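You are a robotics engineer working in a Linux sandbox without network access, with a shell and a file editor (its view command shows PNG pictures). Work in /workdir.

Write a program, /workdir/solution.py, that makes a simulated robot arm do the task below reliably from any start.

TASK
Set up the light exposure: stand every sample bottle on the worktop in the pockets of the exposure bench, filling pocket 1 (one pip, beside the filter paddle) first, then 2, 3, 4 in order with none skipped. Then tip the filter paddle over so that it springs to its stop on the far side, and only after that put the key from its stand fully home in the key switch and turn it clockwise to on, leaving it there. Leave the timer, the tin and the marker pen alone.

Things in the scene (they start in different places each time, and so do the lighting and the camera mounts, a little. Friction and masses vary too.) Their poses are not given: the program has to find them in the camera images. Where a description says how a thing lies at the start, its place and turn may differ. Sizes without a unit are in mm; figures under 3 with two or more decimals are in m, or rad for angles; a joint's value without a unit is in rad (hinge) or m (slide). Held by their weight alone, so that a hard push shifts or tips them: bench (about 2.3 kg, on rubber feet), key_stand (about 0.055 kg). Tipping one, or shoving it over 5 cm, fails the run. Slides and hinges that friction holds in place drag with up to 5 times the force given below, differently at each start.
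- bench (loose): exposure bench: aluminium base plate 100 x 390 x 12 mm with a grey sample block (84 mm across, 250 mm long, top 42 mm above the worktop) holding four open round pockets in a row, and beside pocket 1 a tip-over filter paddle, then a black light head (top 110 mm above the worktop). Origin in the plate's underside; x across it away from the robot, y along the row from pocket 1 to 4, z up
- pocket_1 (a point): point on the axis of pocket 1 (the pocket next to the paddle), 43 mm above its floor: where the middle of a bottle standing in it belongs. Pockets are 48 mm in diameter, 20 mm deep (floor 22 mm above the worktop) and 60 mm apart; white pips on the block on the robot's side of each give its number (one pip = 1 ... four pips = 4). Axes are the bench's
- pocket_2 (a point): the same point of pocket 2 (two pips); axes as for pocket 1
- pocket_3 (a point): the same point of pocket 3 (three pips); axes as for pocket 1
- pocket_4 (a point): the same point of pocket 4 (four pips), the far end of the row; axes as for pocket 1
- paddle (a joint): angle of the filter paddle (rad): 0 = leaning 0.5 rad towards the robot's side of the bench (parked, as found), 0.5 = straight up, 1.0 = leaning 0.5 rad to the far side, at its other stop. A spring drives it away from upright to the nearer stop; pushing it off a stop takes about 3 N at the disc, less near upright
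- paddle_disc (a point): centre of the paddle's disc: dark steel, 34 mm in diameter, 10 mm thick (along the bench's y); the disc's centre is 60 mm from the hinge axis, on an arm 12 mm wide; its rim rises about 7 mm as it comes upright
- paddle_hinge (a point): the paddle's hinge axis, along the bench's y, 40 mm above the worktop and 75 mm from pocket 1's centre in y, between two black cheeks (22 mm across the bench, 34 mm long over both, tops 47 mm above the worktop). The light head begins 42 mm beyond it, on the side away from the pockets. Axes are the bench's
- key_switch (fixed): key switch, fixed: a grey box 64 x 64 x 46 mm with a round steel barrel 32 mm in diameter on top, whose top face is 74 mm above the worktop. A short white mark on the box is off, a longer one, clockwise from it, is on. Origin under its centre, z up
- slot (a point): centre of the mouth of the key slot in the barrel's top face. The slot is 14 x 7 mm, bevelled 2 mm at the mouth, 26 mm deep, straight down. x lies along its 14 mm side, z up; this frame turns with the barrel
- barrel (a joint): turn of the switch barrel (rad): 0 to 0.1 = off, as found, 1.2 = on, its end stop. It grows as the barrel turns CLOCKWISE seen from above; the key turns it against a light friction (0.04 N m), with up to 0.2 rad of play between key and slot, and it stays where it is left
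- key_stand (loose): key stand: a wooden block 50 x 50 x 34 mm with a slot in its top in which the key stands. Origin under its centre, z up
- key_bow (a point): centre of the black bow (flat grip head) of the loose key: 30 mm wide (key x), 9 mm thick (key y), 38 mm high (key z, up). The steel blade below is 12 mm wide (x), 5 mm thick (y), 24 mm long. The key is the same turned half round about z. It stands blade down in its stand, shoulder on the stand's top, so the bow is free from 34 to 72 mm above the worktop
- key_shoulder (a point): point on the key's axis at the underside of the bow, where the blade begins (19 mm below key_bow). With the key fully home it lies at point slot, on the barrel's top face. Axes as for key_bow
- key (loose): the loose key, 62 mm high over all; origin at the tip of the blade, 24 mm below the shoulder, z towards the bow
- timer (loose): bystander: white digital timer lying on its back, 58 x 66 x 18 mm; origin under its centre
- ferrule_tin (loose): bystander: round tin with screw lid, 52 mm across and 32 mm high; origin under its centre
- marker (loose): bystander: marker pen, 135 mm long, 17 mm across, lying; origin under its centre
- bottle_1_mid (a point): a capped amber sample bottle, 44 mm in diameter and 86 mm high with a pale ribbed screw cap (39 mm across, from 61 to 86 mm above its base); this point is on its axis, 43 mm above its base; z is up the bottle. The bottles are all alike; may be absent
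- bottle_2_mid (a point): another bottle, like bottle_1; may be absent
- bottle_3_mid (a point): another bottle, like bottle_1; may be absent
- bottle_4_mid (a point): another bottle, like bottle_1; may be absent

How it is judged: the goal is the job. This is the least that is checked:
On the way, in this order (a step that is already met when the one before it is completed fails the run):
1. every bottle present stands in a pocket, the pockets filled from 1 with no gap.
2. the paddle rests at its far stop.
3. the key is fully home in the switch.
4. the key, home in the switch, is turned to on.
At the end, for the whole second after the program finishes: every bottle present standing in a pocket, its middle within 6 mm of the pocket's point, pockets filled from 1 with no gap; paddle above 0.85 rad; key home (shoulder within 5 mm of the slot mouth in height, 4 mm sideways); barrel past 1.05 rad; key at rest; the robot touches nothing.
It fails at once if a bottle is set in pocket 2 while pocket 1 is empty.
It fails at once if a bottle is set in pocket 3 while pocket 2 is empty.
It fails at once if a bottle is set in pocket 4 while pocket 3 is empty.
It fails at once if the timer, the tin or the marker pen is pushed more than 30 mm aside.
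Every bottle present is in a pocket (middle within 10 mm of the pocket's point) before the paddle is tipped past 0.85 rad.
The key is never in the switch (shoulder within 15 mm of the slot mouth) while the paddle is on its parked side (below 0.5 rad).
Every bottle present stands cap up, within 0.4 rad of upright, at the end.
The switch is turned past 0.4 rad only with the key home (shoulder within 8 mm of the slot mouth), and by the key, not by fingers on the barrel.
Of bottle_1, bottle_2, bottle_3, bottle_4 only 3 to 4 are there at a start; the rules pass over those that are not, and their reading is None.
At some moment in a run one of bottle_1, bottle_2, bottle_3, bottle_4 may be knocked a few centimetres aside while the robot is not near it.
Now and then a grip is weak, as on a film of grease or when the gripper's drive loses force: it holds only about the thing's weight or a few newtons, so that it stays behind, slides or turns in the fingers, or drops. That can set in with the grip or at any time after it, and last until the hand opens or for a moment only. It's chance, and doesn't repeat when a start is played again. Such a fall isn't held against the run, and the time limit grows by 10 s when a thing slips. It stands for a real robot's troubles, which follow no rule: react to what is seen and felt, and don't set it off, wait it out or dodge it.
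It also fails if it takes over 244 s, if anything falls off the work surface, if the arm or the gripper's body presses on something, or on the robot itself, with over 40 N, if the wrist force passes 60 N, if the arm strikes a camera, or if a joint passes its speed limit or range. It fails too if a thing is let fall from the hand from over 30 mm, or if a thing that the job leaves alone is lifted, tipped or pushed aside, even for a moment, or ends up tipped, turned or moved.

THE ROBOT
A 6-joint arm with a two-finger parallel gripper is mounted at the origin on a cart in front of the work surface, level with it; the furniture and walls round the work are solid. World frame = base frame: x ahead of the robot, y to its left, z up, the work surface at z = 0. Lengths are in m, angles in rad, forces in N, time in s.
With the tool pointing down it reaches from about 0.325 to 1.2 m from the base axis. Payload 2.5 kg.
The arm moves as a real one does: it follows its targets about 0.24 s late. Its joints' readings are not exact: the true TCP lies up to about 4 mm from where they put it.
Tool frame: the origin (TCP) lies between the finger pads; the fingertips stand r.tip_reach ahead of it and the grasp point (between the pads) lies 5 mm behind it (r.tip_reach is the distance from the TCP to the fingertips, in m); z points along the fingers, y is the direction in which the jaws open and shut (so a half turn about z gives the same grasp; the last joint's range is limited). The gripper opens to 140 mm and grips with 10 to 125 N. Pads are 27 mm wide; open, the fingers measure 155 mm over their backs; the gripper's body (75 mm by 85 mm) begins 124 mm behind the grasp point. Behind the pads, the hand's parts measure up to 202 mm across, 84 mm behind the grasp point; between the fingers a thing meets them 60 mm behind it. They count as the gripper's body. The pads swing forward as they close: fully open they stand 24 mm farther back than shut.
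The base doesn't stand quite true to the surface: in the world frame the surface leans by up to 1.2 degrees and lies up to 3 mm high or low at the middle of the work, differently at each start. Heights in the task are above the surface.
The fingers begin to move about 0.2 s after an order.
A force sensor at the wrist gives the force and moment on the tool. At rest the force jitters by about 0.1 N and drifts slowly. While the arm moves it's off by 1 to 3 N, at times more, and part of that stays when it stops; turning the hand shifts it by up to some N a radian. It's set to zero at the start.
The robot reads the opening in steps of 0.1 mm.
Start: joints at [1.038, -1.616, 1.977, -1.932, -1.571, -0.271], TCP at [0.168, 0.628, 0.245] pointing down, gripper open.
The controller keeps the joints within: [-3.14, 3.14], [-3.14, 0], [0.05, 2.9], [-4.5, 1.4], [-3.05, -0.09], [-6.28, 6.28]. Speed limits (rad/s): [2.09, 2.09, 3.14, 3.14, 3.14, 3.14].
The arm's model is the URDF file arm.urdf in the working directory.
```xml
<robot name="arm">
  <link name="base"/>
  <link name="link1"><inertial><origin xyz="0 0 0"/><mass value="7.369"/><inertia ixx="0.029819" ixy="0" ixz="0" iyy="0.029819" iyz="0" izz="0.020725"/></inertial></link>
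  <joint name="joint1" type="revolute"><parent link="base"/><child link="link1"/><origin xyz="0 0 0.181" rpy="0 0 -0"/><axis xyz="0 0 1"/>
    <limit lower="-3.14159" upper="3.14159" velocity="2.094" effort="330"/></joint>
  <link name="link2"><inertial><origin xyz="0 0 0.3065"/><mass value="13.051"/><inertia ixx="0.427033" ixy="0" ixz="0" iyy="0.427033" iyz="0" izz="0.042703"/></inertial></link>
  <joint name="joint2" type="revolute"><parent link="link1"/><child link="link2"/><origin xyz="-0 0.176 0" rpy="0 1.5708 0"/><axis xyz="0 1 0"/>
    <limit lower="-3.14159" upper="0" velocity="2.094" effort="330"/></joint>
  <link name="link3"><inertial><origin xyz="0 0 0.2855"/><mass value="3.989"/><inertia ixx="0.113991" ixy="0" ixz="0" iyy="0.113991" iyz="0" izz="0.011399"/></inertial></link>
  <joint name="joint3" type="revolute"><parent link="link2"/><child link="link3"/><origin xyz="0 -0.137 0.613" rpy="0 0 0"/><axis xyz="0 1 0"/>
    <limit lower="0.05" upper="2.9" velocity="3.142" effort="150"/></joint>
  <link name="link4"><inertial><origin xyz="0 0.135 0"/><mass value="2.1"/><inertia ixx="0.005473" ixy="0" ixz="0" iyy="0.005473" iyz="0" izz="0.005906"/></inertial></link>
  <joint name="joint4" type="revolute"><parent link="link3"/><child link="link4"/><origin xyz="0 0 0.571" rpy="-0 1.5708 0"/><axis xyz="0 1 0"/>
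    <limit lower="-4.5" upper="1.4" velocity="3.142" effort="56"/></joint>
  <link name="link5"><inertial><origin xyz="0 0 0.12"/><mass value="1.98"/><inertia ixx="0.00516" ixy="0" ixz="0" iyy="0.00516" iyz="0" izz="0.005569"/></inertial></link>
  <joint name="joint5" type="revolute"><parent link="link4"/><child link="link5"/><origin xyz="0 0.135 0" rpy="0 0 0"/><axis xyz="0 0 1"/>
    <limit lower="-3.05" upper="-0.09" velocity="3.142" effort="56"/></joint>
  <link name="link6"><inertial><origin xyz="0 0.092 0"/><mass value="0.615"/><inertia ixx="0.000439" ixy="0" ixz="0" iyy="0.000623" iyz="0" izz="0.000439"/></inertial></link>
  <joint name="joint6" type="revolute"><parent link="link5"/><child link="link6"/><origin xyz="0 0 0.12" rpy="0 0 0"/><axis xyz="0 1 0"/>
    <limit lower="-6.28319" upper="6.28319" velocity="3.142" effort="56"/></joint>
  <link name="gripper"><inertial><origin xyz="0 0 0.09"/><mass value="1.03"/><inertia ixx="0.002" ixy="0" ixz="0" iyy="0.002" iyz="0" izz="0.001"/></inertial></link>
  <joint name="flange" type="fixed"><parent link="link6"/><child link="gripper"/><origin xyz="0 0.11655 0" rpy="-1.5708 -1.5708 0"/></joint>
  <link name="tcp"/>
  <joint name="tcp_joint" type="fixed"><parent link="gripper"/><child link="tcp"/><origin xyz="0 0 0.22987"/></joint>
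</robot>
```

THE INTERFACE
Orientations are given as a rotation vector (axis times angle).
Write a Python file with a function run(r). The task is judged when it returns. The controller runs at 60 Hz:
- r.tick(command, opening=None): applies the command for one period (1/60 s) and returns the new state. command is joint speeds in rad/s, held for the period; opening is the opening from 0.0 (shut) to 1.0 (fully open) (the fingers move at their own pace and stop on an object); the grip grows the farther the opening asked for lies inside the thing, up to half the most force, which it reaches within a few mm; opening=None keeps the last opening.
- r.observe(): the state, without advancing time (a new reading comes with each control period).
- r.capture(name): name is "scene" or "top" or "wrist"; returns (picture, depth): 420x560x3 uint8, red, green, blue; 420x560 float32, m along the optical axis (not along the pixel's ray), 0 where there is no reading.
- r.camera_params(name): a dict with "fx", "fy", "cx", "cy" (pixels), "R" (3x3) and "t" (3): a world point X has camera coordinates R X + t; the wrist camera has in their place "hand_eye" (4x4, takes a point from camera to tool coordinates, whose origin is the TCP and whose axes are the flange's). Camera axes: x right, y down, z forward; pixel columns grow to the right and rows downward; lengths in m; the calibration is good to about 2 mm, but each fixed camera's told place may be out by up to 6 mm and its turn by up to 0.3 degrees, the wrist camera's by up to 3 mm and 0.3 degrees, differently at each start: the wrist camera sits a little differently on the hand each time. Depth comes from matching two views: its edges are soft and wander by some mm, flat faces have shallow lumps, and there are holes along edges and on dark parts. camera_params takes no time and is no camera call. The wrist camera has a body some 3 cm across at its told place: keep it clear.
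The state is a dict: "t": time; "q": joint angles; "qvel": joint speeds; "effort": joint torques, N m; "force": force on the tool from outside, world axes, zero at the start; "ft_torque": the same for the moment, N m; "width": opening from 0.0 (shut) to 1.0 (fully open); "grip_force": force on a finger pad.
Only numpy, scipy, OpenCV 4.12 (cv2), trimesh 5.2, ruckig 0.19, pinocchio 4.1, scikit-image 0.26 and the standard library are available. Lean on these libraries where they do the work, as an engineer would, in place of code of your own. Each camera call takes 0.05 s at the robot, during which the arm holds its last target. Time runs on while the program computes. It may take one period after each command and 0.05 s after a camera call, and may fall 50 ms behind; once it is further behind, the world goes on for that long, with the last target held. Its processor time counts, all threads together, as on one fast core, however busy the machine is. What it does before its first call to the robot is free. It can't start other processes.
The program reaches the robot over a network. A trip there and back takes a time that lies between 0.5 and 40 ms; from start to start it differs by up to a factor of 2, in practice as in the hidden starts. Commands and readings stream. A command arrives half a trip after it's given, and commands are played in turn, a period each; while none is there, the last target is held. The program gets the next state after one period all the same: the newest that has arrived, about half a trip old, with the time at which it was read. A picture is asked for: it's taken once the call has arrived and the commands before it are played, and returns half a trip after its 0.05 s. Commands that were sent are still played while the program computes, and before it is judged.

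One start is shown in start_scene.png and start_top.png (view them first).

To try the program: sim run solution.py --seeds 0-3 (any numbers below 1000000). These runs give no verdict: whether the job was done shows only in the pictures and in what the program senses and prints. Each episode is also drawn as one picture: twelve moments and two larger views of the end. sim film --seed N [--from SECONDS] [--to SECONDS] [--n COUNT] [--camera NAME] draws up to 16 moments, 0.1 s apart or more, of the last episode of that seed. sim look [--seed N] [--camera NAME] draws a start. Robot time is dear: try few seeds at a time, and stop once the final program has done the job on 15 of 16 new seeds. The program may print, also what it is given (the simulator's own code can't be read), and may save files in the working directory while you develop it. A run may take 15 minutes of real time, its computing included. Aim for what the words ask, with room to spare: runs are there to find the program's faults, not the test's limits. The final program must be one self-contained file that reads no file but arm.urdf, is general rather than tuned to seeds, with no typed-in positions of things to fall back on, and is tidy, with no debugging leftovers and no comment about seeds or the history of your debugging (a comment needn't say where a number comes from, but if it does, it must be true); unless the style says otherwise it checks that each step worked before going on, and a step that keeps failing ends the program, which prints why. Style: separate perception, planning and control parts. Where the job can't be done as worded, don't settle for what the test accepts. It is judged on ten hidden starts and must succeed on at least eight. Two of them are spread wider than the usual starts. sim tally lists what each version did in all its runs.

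View /workdir/start_scene.png

View /workdir/start_top.png

```bash
cd /workdir; ls -la; sim --help; sim run --help; sim look --help; sim film --help; nproc; python -V; python -c "import matplotlib"
```

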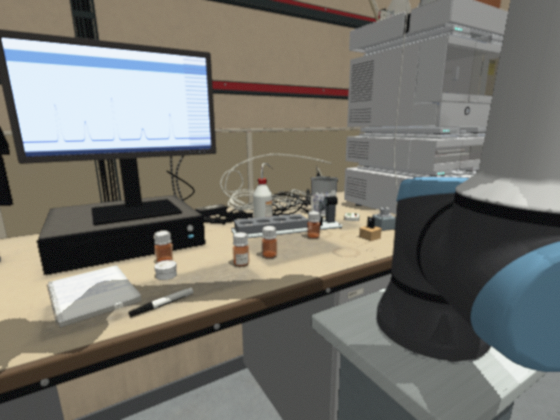

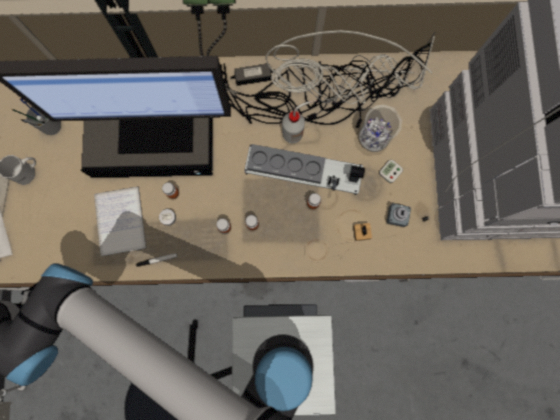

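```text
total 656
drwxr-xr-x  3 agent agent   4096 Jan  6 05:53 .
drwxr-xr-x 23 root  root    4096 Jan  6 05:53 ..
-rw-r--r--  1 agent agent   2862 Jan  1  1970 arm.urdf
drwxr-xr-x  2 agent agent   4096 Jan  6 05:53 pics
-rw-r--r--  1 agent agent 314283 Jan  1  1970 start_scene.png
-rw-r--r--  1 agent agent 336993 Jan  1  1970 start_top.png
usage: sim [-h] {run,look,film,tally} ...

positional arguments:
  {run,look,film,tally}

options:
  -h, --help            show this help message and exit
usage: sim run [-h] [--seeds SEEDS] [--film] program

positional arguments:
  program

options:
  -h, --help     show this help message and exit
  --seeds SEEDS
  --film
usage: sim look [-h] [--seed SEED] [--camera CAMERA]

options:
  -h, --help       show this help message and exit
  --seed SEED
  --camera CAMERA
usage: sim film [-h] [--seed SEED] [--from START] [--to STOP] [--n N]
                [--camera CAMERA]

options:
  -h, --help       show this help message and exit
  --seed SEED
  --from START
  --to STOP
  --n N
  --camera CAMERA
4
Python 3.13.15
Traceback (most recent call last):
  File "<string>", line 1, in <module>
    import matplotlib
ModuleNotFoundError: No module named 'matplotlib'
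```

```bash
cd /workdir; for s in 0 1 2 3 4 5 6 7; do sim look --seed $s --camera top; done; sim look --seed 0 --camera wrist; ls pics; sim tally
```

```text
picture: /workdir/pics/look_1.png
picture: /workdir/pics/look_2.png
picture: /workdir/pics/look_3.png
picture: /workdir/pics/look_4.png
picture: /workdir/pics/look_5.png
picture: /workdir/pics/look_6.png
picture: /workdir/pics/look_7.png
picture: /workdir/pics/look_8.png
picture: /workdir/pics/look_9.png
look_1.png
look_2.png
look_3.png
look_4.png
look_5.png
look_6.png
look_7.png
look_8.png
look_9.png
no runs yet
```

```bash
cd /workdir; python -c "
import cv2,numpy as np
im=[cv2.imread(f'pics/look_{i}.png') for i in range(1,10)]
print([i.shape for i in im])
cv2.imwrite('m.png',np.vstack([np.hstack(im[i*3:i*3+3]) for i in range(3)]))"
```

View /workdir/m.png

```text
[(420, 560, 3), (420, 560, 3), (420, 560, 3), (420, 560, 3), (420, 560, 3), (420, 560, 3), (420, 560, 3), (420, 560, 3), (420, 560, 3)]
```

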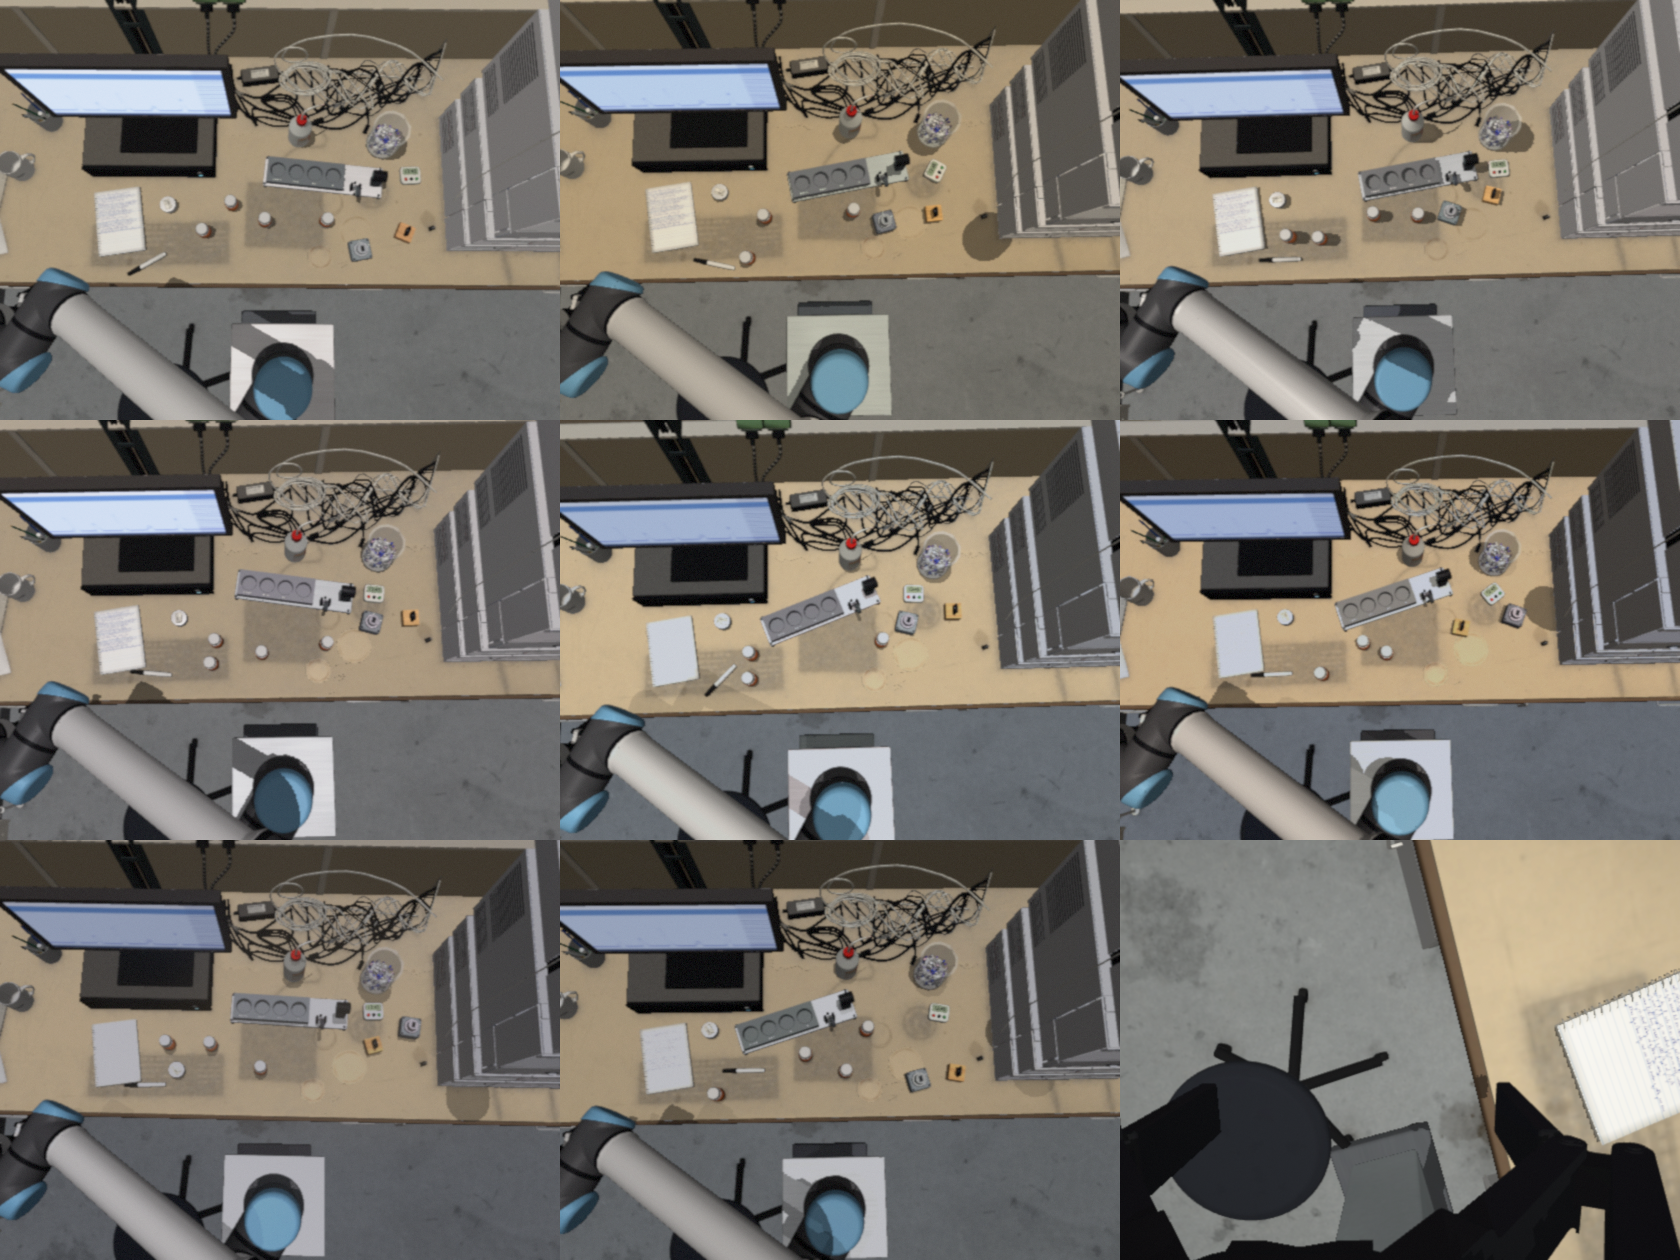

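```bash
cd /workdir; mkdir -p d; cat > probe.py <<'E'
import numpy as np, pickle, time
def run(r):
    print([a for a in dir(r) if not a.startswith('_')], r.tip_reach)
    s=r.observe(); print(s)
    D={}
    for n in ('top','scene','wrist'):
        D[n]=(r.capture(n),r.camera_params(n)); print(n,D[n][1], r.observe()['t'])
    D['s']=s
    pickle.dump(D,open('d/p0.pkl','wb'))
E
sim run probe.py --seeds 0; ls d
```

```text
seed 0: ran (1.47 s)
  peaks (forces smoothed over 0.04 s; joint_speed as a share of its limit): {'wrist_N': 0.03, 'joint_speed': 0.0}
  printed:
    ['IKError', 'camera_params', 'capture', 'observe', 'tick', 'tip_reach'] 0.014
    {'t': 0.0, 'q': array([ 1.0379935 , -1.61630353,  1.97741267, -1.93189767, -1.57079992,
           -0.27101722]), 'qvel': array([ 0.00081305, -0.00053621, -0.00245083, -0.00019038, -0.00236015,
            0.00018208]), 'effort': array([ 5.95759795e-02, -4.10319982e+01, -4.44727995e+01, -4.24070047e+00,
           -1.87295735e-02,  3.57671311e-03]), 'force': array([0., 0., 0.]), 'ft_torque': array([-3.30051701e-05, -4.64393288e-04,  2.80916329e-04]), 'grip_force': 0.0, 'width': 1.0003499999999999}
    top {'fx': 478.87217538401967, 'fy': 478.87217538401967, 'cx': 272.8463532678396, 'cy': 205.60482622952583, 'R': array([[ 2.58041939e-03, -9.99957256e-01, -8.87848994e-03],
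           [-9.82529319e-01, -8.83037238e-04, -1.86105771e-01],
           [ 1.86089976e-01,  9.20360761e-03, -9.82489600e-01]]), 't': array([0.0299442 , 0.52045265, 1.47402967])} 0.0583
    scene {'fx': 322.82830400077273, 'fy': 322.82830400077273, 'cx': 280.6432467332147, 'cy': 211.81161201792705, 'R': array([[-0.54103285, -0.84021511, -0.03635955],
           [-0.22822509,  0.18829568, -0.9552267 ],
           [ 0.80944225, -0.50851087, -0.29363232]]), 't': array([0.26102301, 0.18778878, 0.59865159])} 0.1167
    wrist {'fx': 410.2621898169565, 'fy': 410.2621898169565, 'cx': 279.99354438124095, 'cy': 214.80375539631254, 'hand_eye': array([[ 6.94655019e-04, -9.80289245e-01, -1.97566480e-01,
             6.57127136e-02],
           [ 9.99999675e-01,  7.62014214e-04, -2.64921182e-04,
             2.33688755e-02],
           [ 4.10247852e-04, -1.97566232e-01,  9.80289455e-01,
            -2.10179549e-01],
           [ 0.00000000e+00,  0.00000000e+00,  0.00000000e+00,
             1.00000000e+00]])} 0.175
1 run
p0.pkl
```

```bash
cd /workdir; cat > v.py <<'E'
import pickle,numpy as np,cv2,pinocchio as pin
D=pickle.load(open('d/p0.pkl','rb'))
m=pin.buildModelFromUrdf('arm.urdf');d=m.createData()
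pin.framesForwardKinematics(m,d,D['s']['q']);print(d.oMf[m.getFrameId('tcp')])
out=[]
for n in('top','scene'):
    (im,z),p=D[n]
    print(n,-p['R'].T@p['t'])
    v,u=np.mgrid[:420,:560]
    P=np.dstack([(u-p['cx'])/p['fx']*z,(v-p['cy'])/p['fy']*z,z]);W=(P-p['t'])@p['R']
    h=cv2.applyColorMap(np.clip((W[...,2]+.02)/.16*255,0,255).astype('u1'),cv2.COLORMAP_TURBO);h[z==0]=0
    out.append(cv2.resize(h,None,fx=2,fy=2,interpolation=0))
    if n=='top':
        for (a,b) in [(150,140),(205,170),(220,65),(228,112),(300,120),(385,135),(445,245),(440,130),(500,200),(480,60),(520,20),(300,280),(160,205),(300,45),(120,220)]:print(a,b,W[b,a].round(3))
cv2.imwrite('m.png',np.vstack(out))
E
python v.py
```

View /workdir/m.png

```text
  R =
    0.258802      0.96593 -1.04279e-06
     0.96593    -0.258802 -1.58188e-05
-1.55497e-05  3.08667e-06           -1
  p = 0.168241 0.627855 0.245201

top [0.23698058 0.01683611 1.54534392]
150 140 [0.713 0.413 0.124]
205 170 [0.623 0.242 0.102]
220 65 [0.728 0.141 0.586]
228 112 [0.721 0.149 0.336]
300 120 [ 0.756 -0.051  0.182]
385 135 [ 0.748 -0.33   0.07 ]
445 245 [ 0.399 -0.519  0.014]
440 130 [ 0.775 -0.517  0.042]
500 200 [ 0.466 -0.52   0.409]
480 60 [ 1.043 -0.685  0.003]
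520 20 [ 1.045 -0.704  0.244]
300 280 [ 0.288 -0.055  0.012]
160 205 [0.523 0.391 0.046]
300 45 [0.237 0.017 1.545]
120 220 [0.476 0.522 0.03 ]
scene [-0.30049376  0.4883765   0.36465498]
```

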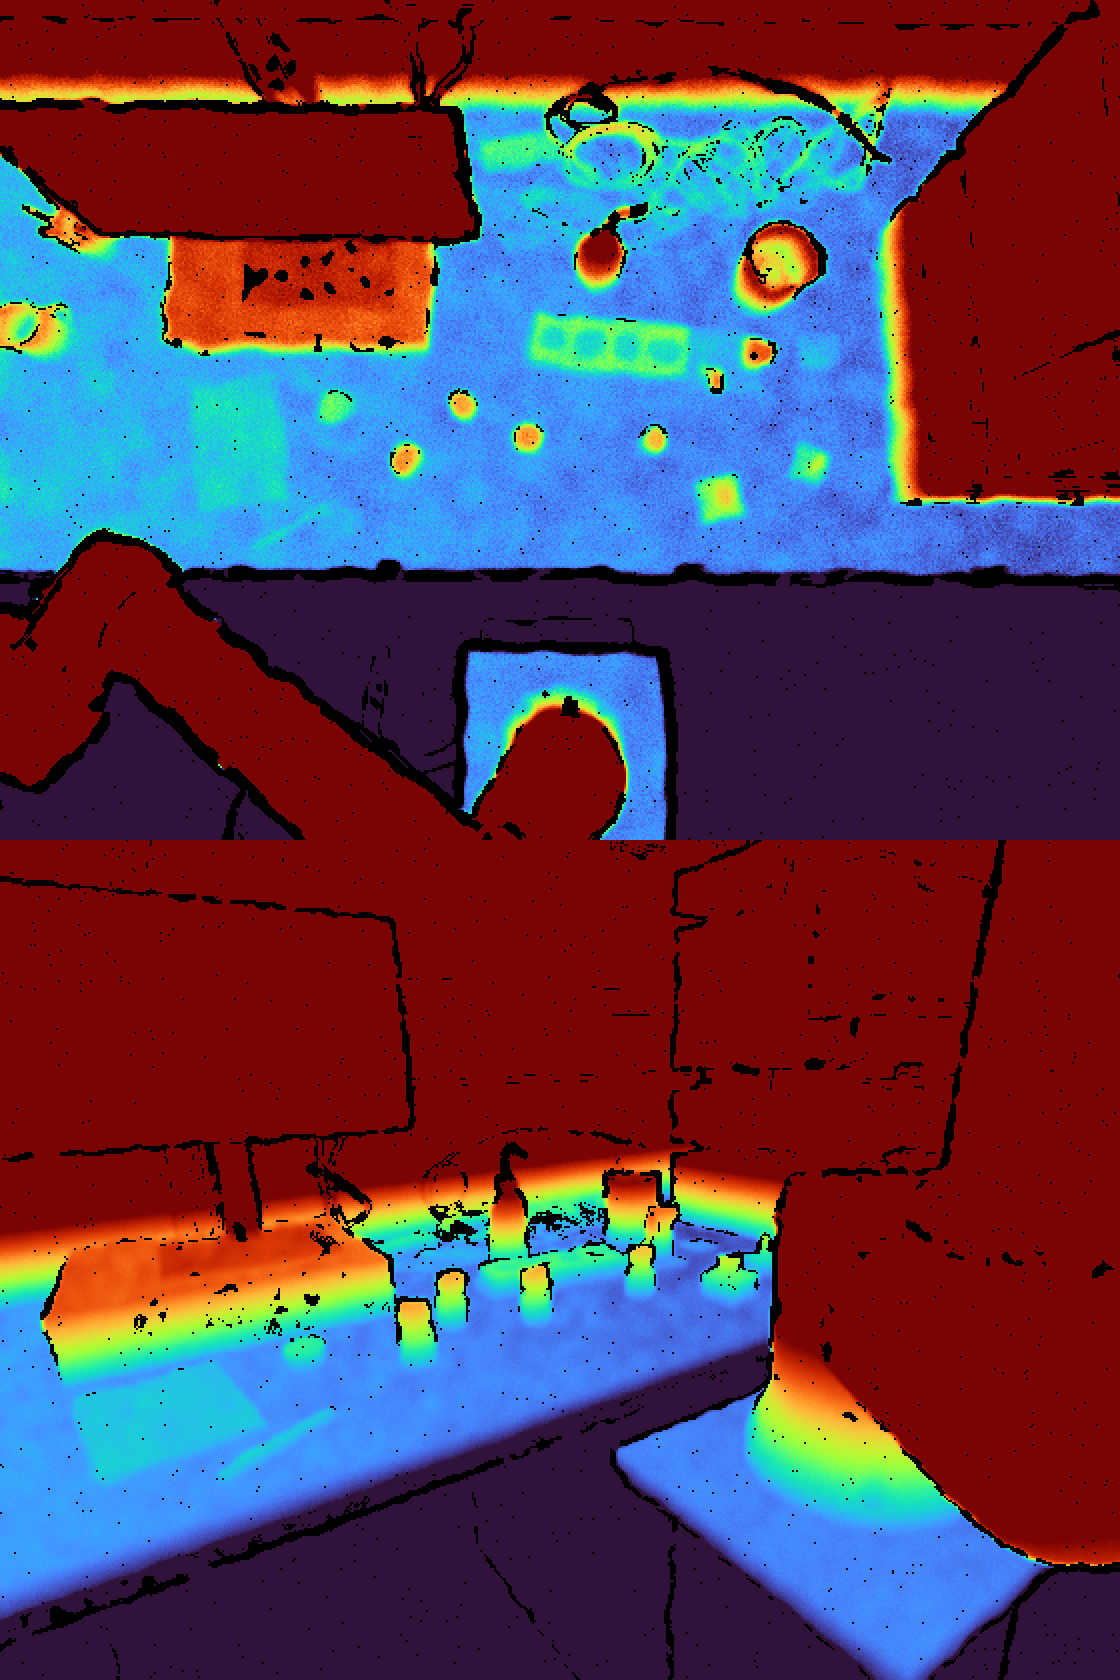

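```bash
cd /workdir; cat > probe.py <<'E'
import numpy as np, pickle, pinocchio as pin
m=pin.buildModelFromUrdf('arm.urdf');d=m.createData();F=m.getFrameId('tcp')
def fk(q):
    pin.framesForwardKinematics(m,d,q);return d.oMf[F].homogeneous.copy()
def ik(T,q):
    q=q.copy()
    for _ in range(30):
        C=fk(q);e=np.r_[T[:3,3]-C[:3,3],pin.log3(T[:3,:3]@C[:3,:3].T)]
        if abs(e).max()<1e-7:break
        q+=np.linalg.solve(pin.computeFrameJacobian(m,d,q,F,pin.LOCAL_WORLD_ALIGNED),e)
    return q
def pose(p,a):
    T=np.eye(4);c,s=np.cos(a),np.sin(a);T[:3,:3]=[[c,s,0],[s,-c,0],[0,0,-1]];T[:3,3]=p;return T
def run(r):
    s=r.observe();q=s['q'].copy();cur=np.r_[fk(q)[:3,3],np.arctan2(fk(q)[1,0],fk(q)[0,0])]
    log=[];shots=[]
    top=[r.capture('top') for _ in range(3)];p=r.camera_params('top')
    def W(u,v):
        z=top[0][1][v,u];return (np.array([(u-p['cx'])/p['fx']*z,(v-p['cy'])/p['fy']*z,z])-p['t'])@p['R']
    def tick(v,o=None):
        nonlocal q
        s=r.tick(v,o);q=q+v/60;log.append((q.copy(),s))
    def wait(T,o=None):
        for _ in range(int(T*60)):tick(np.zeros(6),o)
    def go(x,y,z,a,T=1.5):
        nonlocal cur
        g=np.array([x,y,z,a]);n=int(T*60)
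        for i in range(1,n+1):
            u=i/n;u=u**3*(10-15*u+6*u*u);c=cur+(g-cur)*u
            tick((ik(pose(c[:3],c[3]),q)-q)*60)
        cur=g;wait(.7)
    def shot(n):shots.append((n,r.capture('wrist'),r.observe()));print(n,(r.observe()['q']-q).round(5),r.observe()['force'].round(2))
    b=W(265,218);sw=W(360,249);k=W(405,232);be=W(303,172);pa=W(356,188);print(b,sw,k,be,pa)
    go(b[0],b[1],.2,np.pi/2,2.5);shot('b_hi')
    go(b[0],b[1],.125,np.pi/2,1);shot('b_lo');shot('b_lo2')
    go(b[0],b[1],.17,np.pi/2,.8)
    go(be[0],be[1],.17,np.pi/2);shot('bench')
    go(be[0],be[1],.17,np.pi*1.5,2.2);shot('bench180')
    go(pa[0],pa[1],.17,np.pi*1.5);shot('paddle')
    go(k[0],k[1],.17,np.pi);go(k[0],k[1],.11,np.pi,.8);shot('key')
    go(sw[0],sw[1],.11,np.pi);shot('sw')
    go(sw[0],sw[1],.11,np.pi/2);shot('sw90')
    for o in (.6,.4,.2,0):
        wait(1,o);shot('o%.1f'%o)
    shots.append(('scene',r.capture('scene'),r.observe()))
    pickle.dump(dict(top=top,p=p,log=log,shots=shots,w=r.camera_params('wrist')),open('d/p1.pkl','wb'))
E
sim run probe.py --seeds 0; python - <<'E'
import pickle,numpy as np,cv2
D=pickle.load(open('d/p1.pkl','rb'))
im=[s[1][0][...,::-1] for s in D['shots']][:12]
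cv2.imwrite('m.png',np.vstack([np.hstack(im[i*3:i*3+3]) for i in range(4)]))
def c(z):
    h=cv2.applyColorMap(np.clip((z-.15)/.28*255,0,255).astype('u1'),cv2.COLORMAP_TURBO);h[z==0]=0;return h
im=[c(s[1][1]) for s in D['shots']];im=im[:11]+[im[12]]
cv2.imwrite('m2.png',np.vstack([np.hstack(im[i*3:i*3+3]) for i in range(4)]))
E
```

View /workdir/m.png

View /workdir/m2.png

```text
seed 0: ran (28.22 s, 0.08 s of it while the program computed)
  peaks (forces smoothed over 0.04 s; joint_speed as a share of its limit): {'wrist_N': 0.94, 'joint_speed': 0.82}
  printed:
    [0.47198892 0.05424224 0.10095847] [ 0.37997944 -0.23663876  0.07761593] [ 0.43632696 -0.38412681  0.0497114 ] [ 0.63192756 -0.06626912  0.04419967] [ 0.57039546 -0.22934242  0.08207636]
    b_hi [ 6.e-05 -2.e-05 -1.e-05  1.e-05 -0.e+00  8.e-05] [ 0.01  0.28 -0.14]
    b_lo [ 0.e+00 -4.e-05 -6.e-05  9.e-05  0.e+00  2.e-05] [-0.25  0.06 -0.09]
    b_lo2 [ 2.e-05 -3.e-05 -3.e-05  4.e-05 -0.e+00  2.e-05] [-0.11 -0.03  0.1 ]
    bench [ 2.e-05 -4.e-05  3.e-05  1.e-05  0.e+00  3.e-05] [-0.26  0.14  0.04]
    bench180 [ 0.0e+00  0.0e+00 -0.0e+00  1.0e-05 -1.0e-05  2.4e-04] [ 0.03 -0.79  0.07]
    paddle [ 6.e-05  0.e+00 -0.e+00 -1.e-05  0.e+00  6.e-05] [ 0.02 -0.64  0.18]
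    key [ 1.e-05 -4.e-05 -6.e-05  9.e-05  0.e+00  3.e-05] [-0.83 -0.58  0.16]
    sw [-2.e-05  4.e-05 -4.e-05 -3.e-05 -0.e+00  1.e-05] [-0.66 -0.68  0.05]
    sw90 [ 0.0e+00  0.0e+00 -1.0e-05  0.0e+00  1.0e-05 -2.6e-04] [ 0.03 -0.25 -0.03]
    o0.6 [ 1.e-05 -0.e+00  0.e+00 -1.e-05  0.e+00  2.e-05] [-0.13  0.28  0.07]
    o0.4 [-0.e+00 -1.e-05 -1.e-05  0.e+00  1.e-05  1.e-05] [-0.04  0.3  -0.16]
    o0.2 [-0.e+00  1.e-05 -1.e-05 -1.e-05  0.e+00  2.e-05] [-0.39  0.35 -0.18]
    o0.0 [ 1.e-05  1.e-05 -2.e-05 -0.e+00  1.e-05  2.e-05] [ 0.06 -0.21  0.09]
seed 0 drawn, picture: /workdir/pics/film_2_0.png
1 run
```

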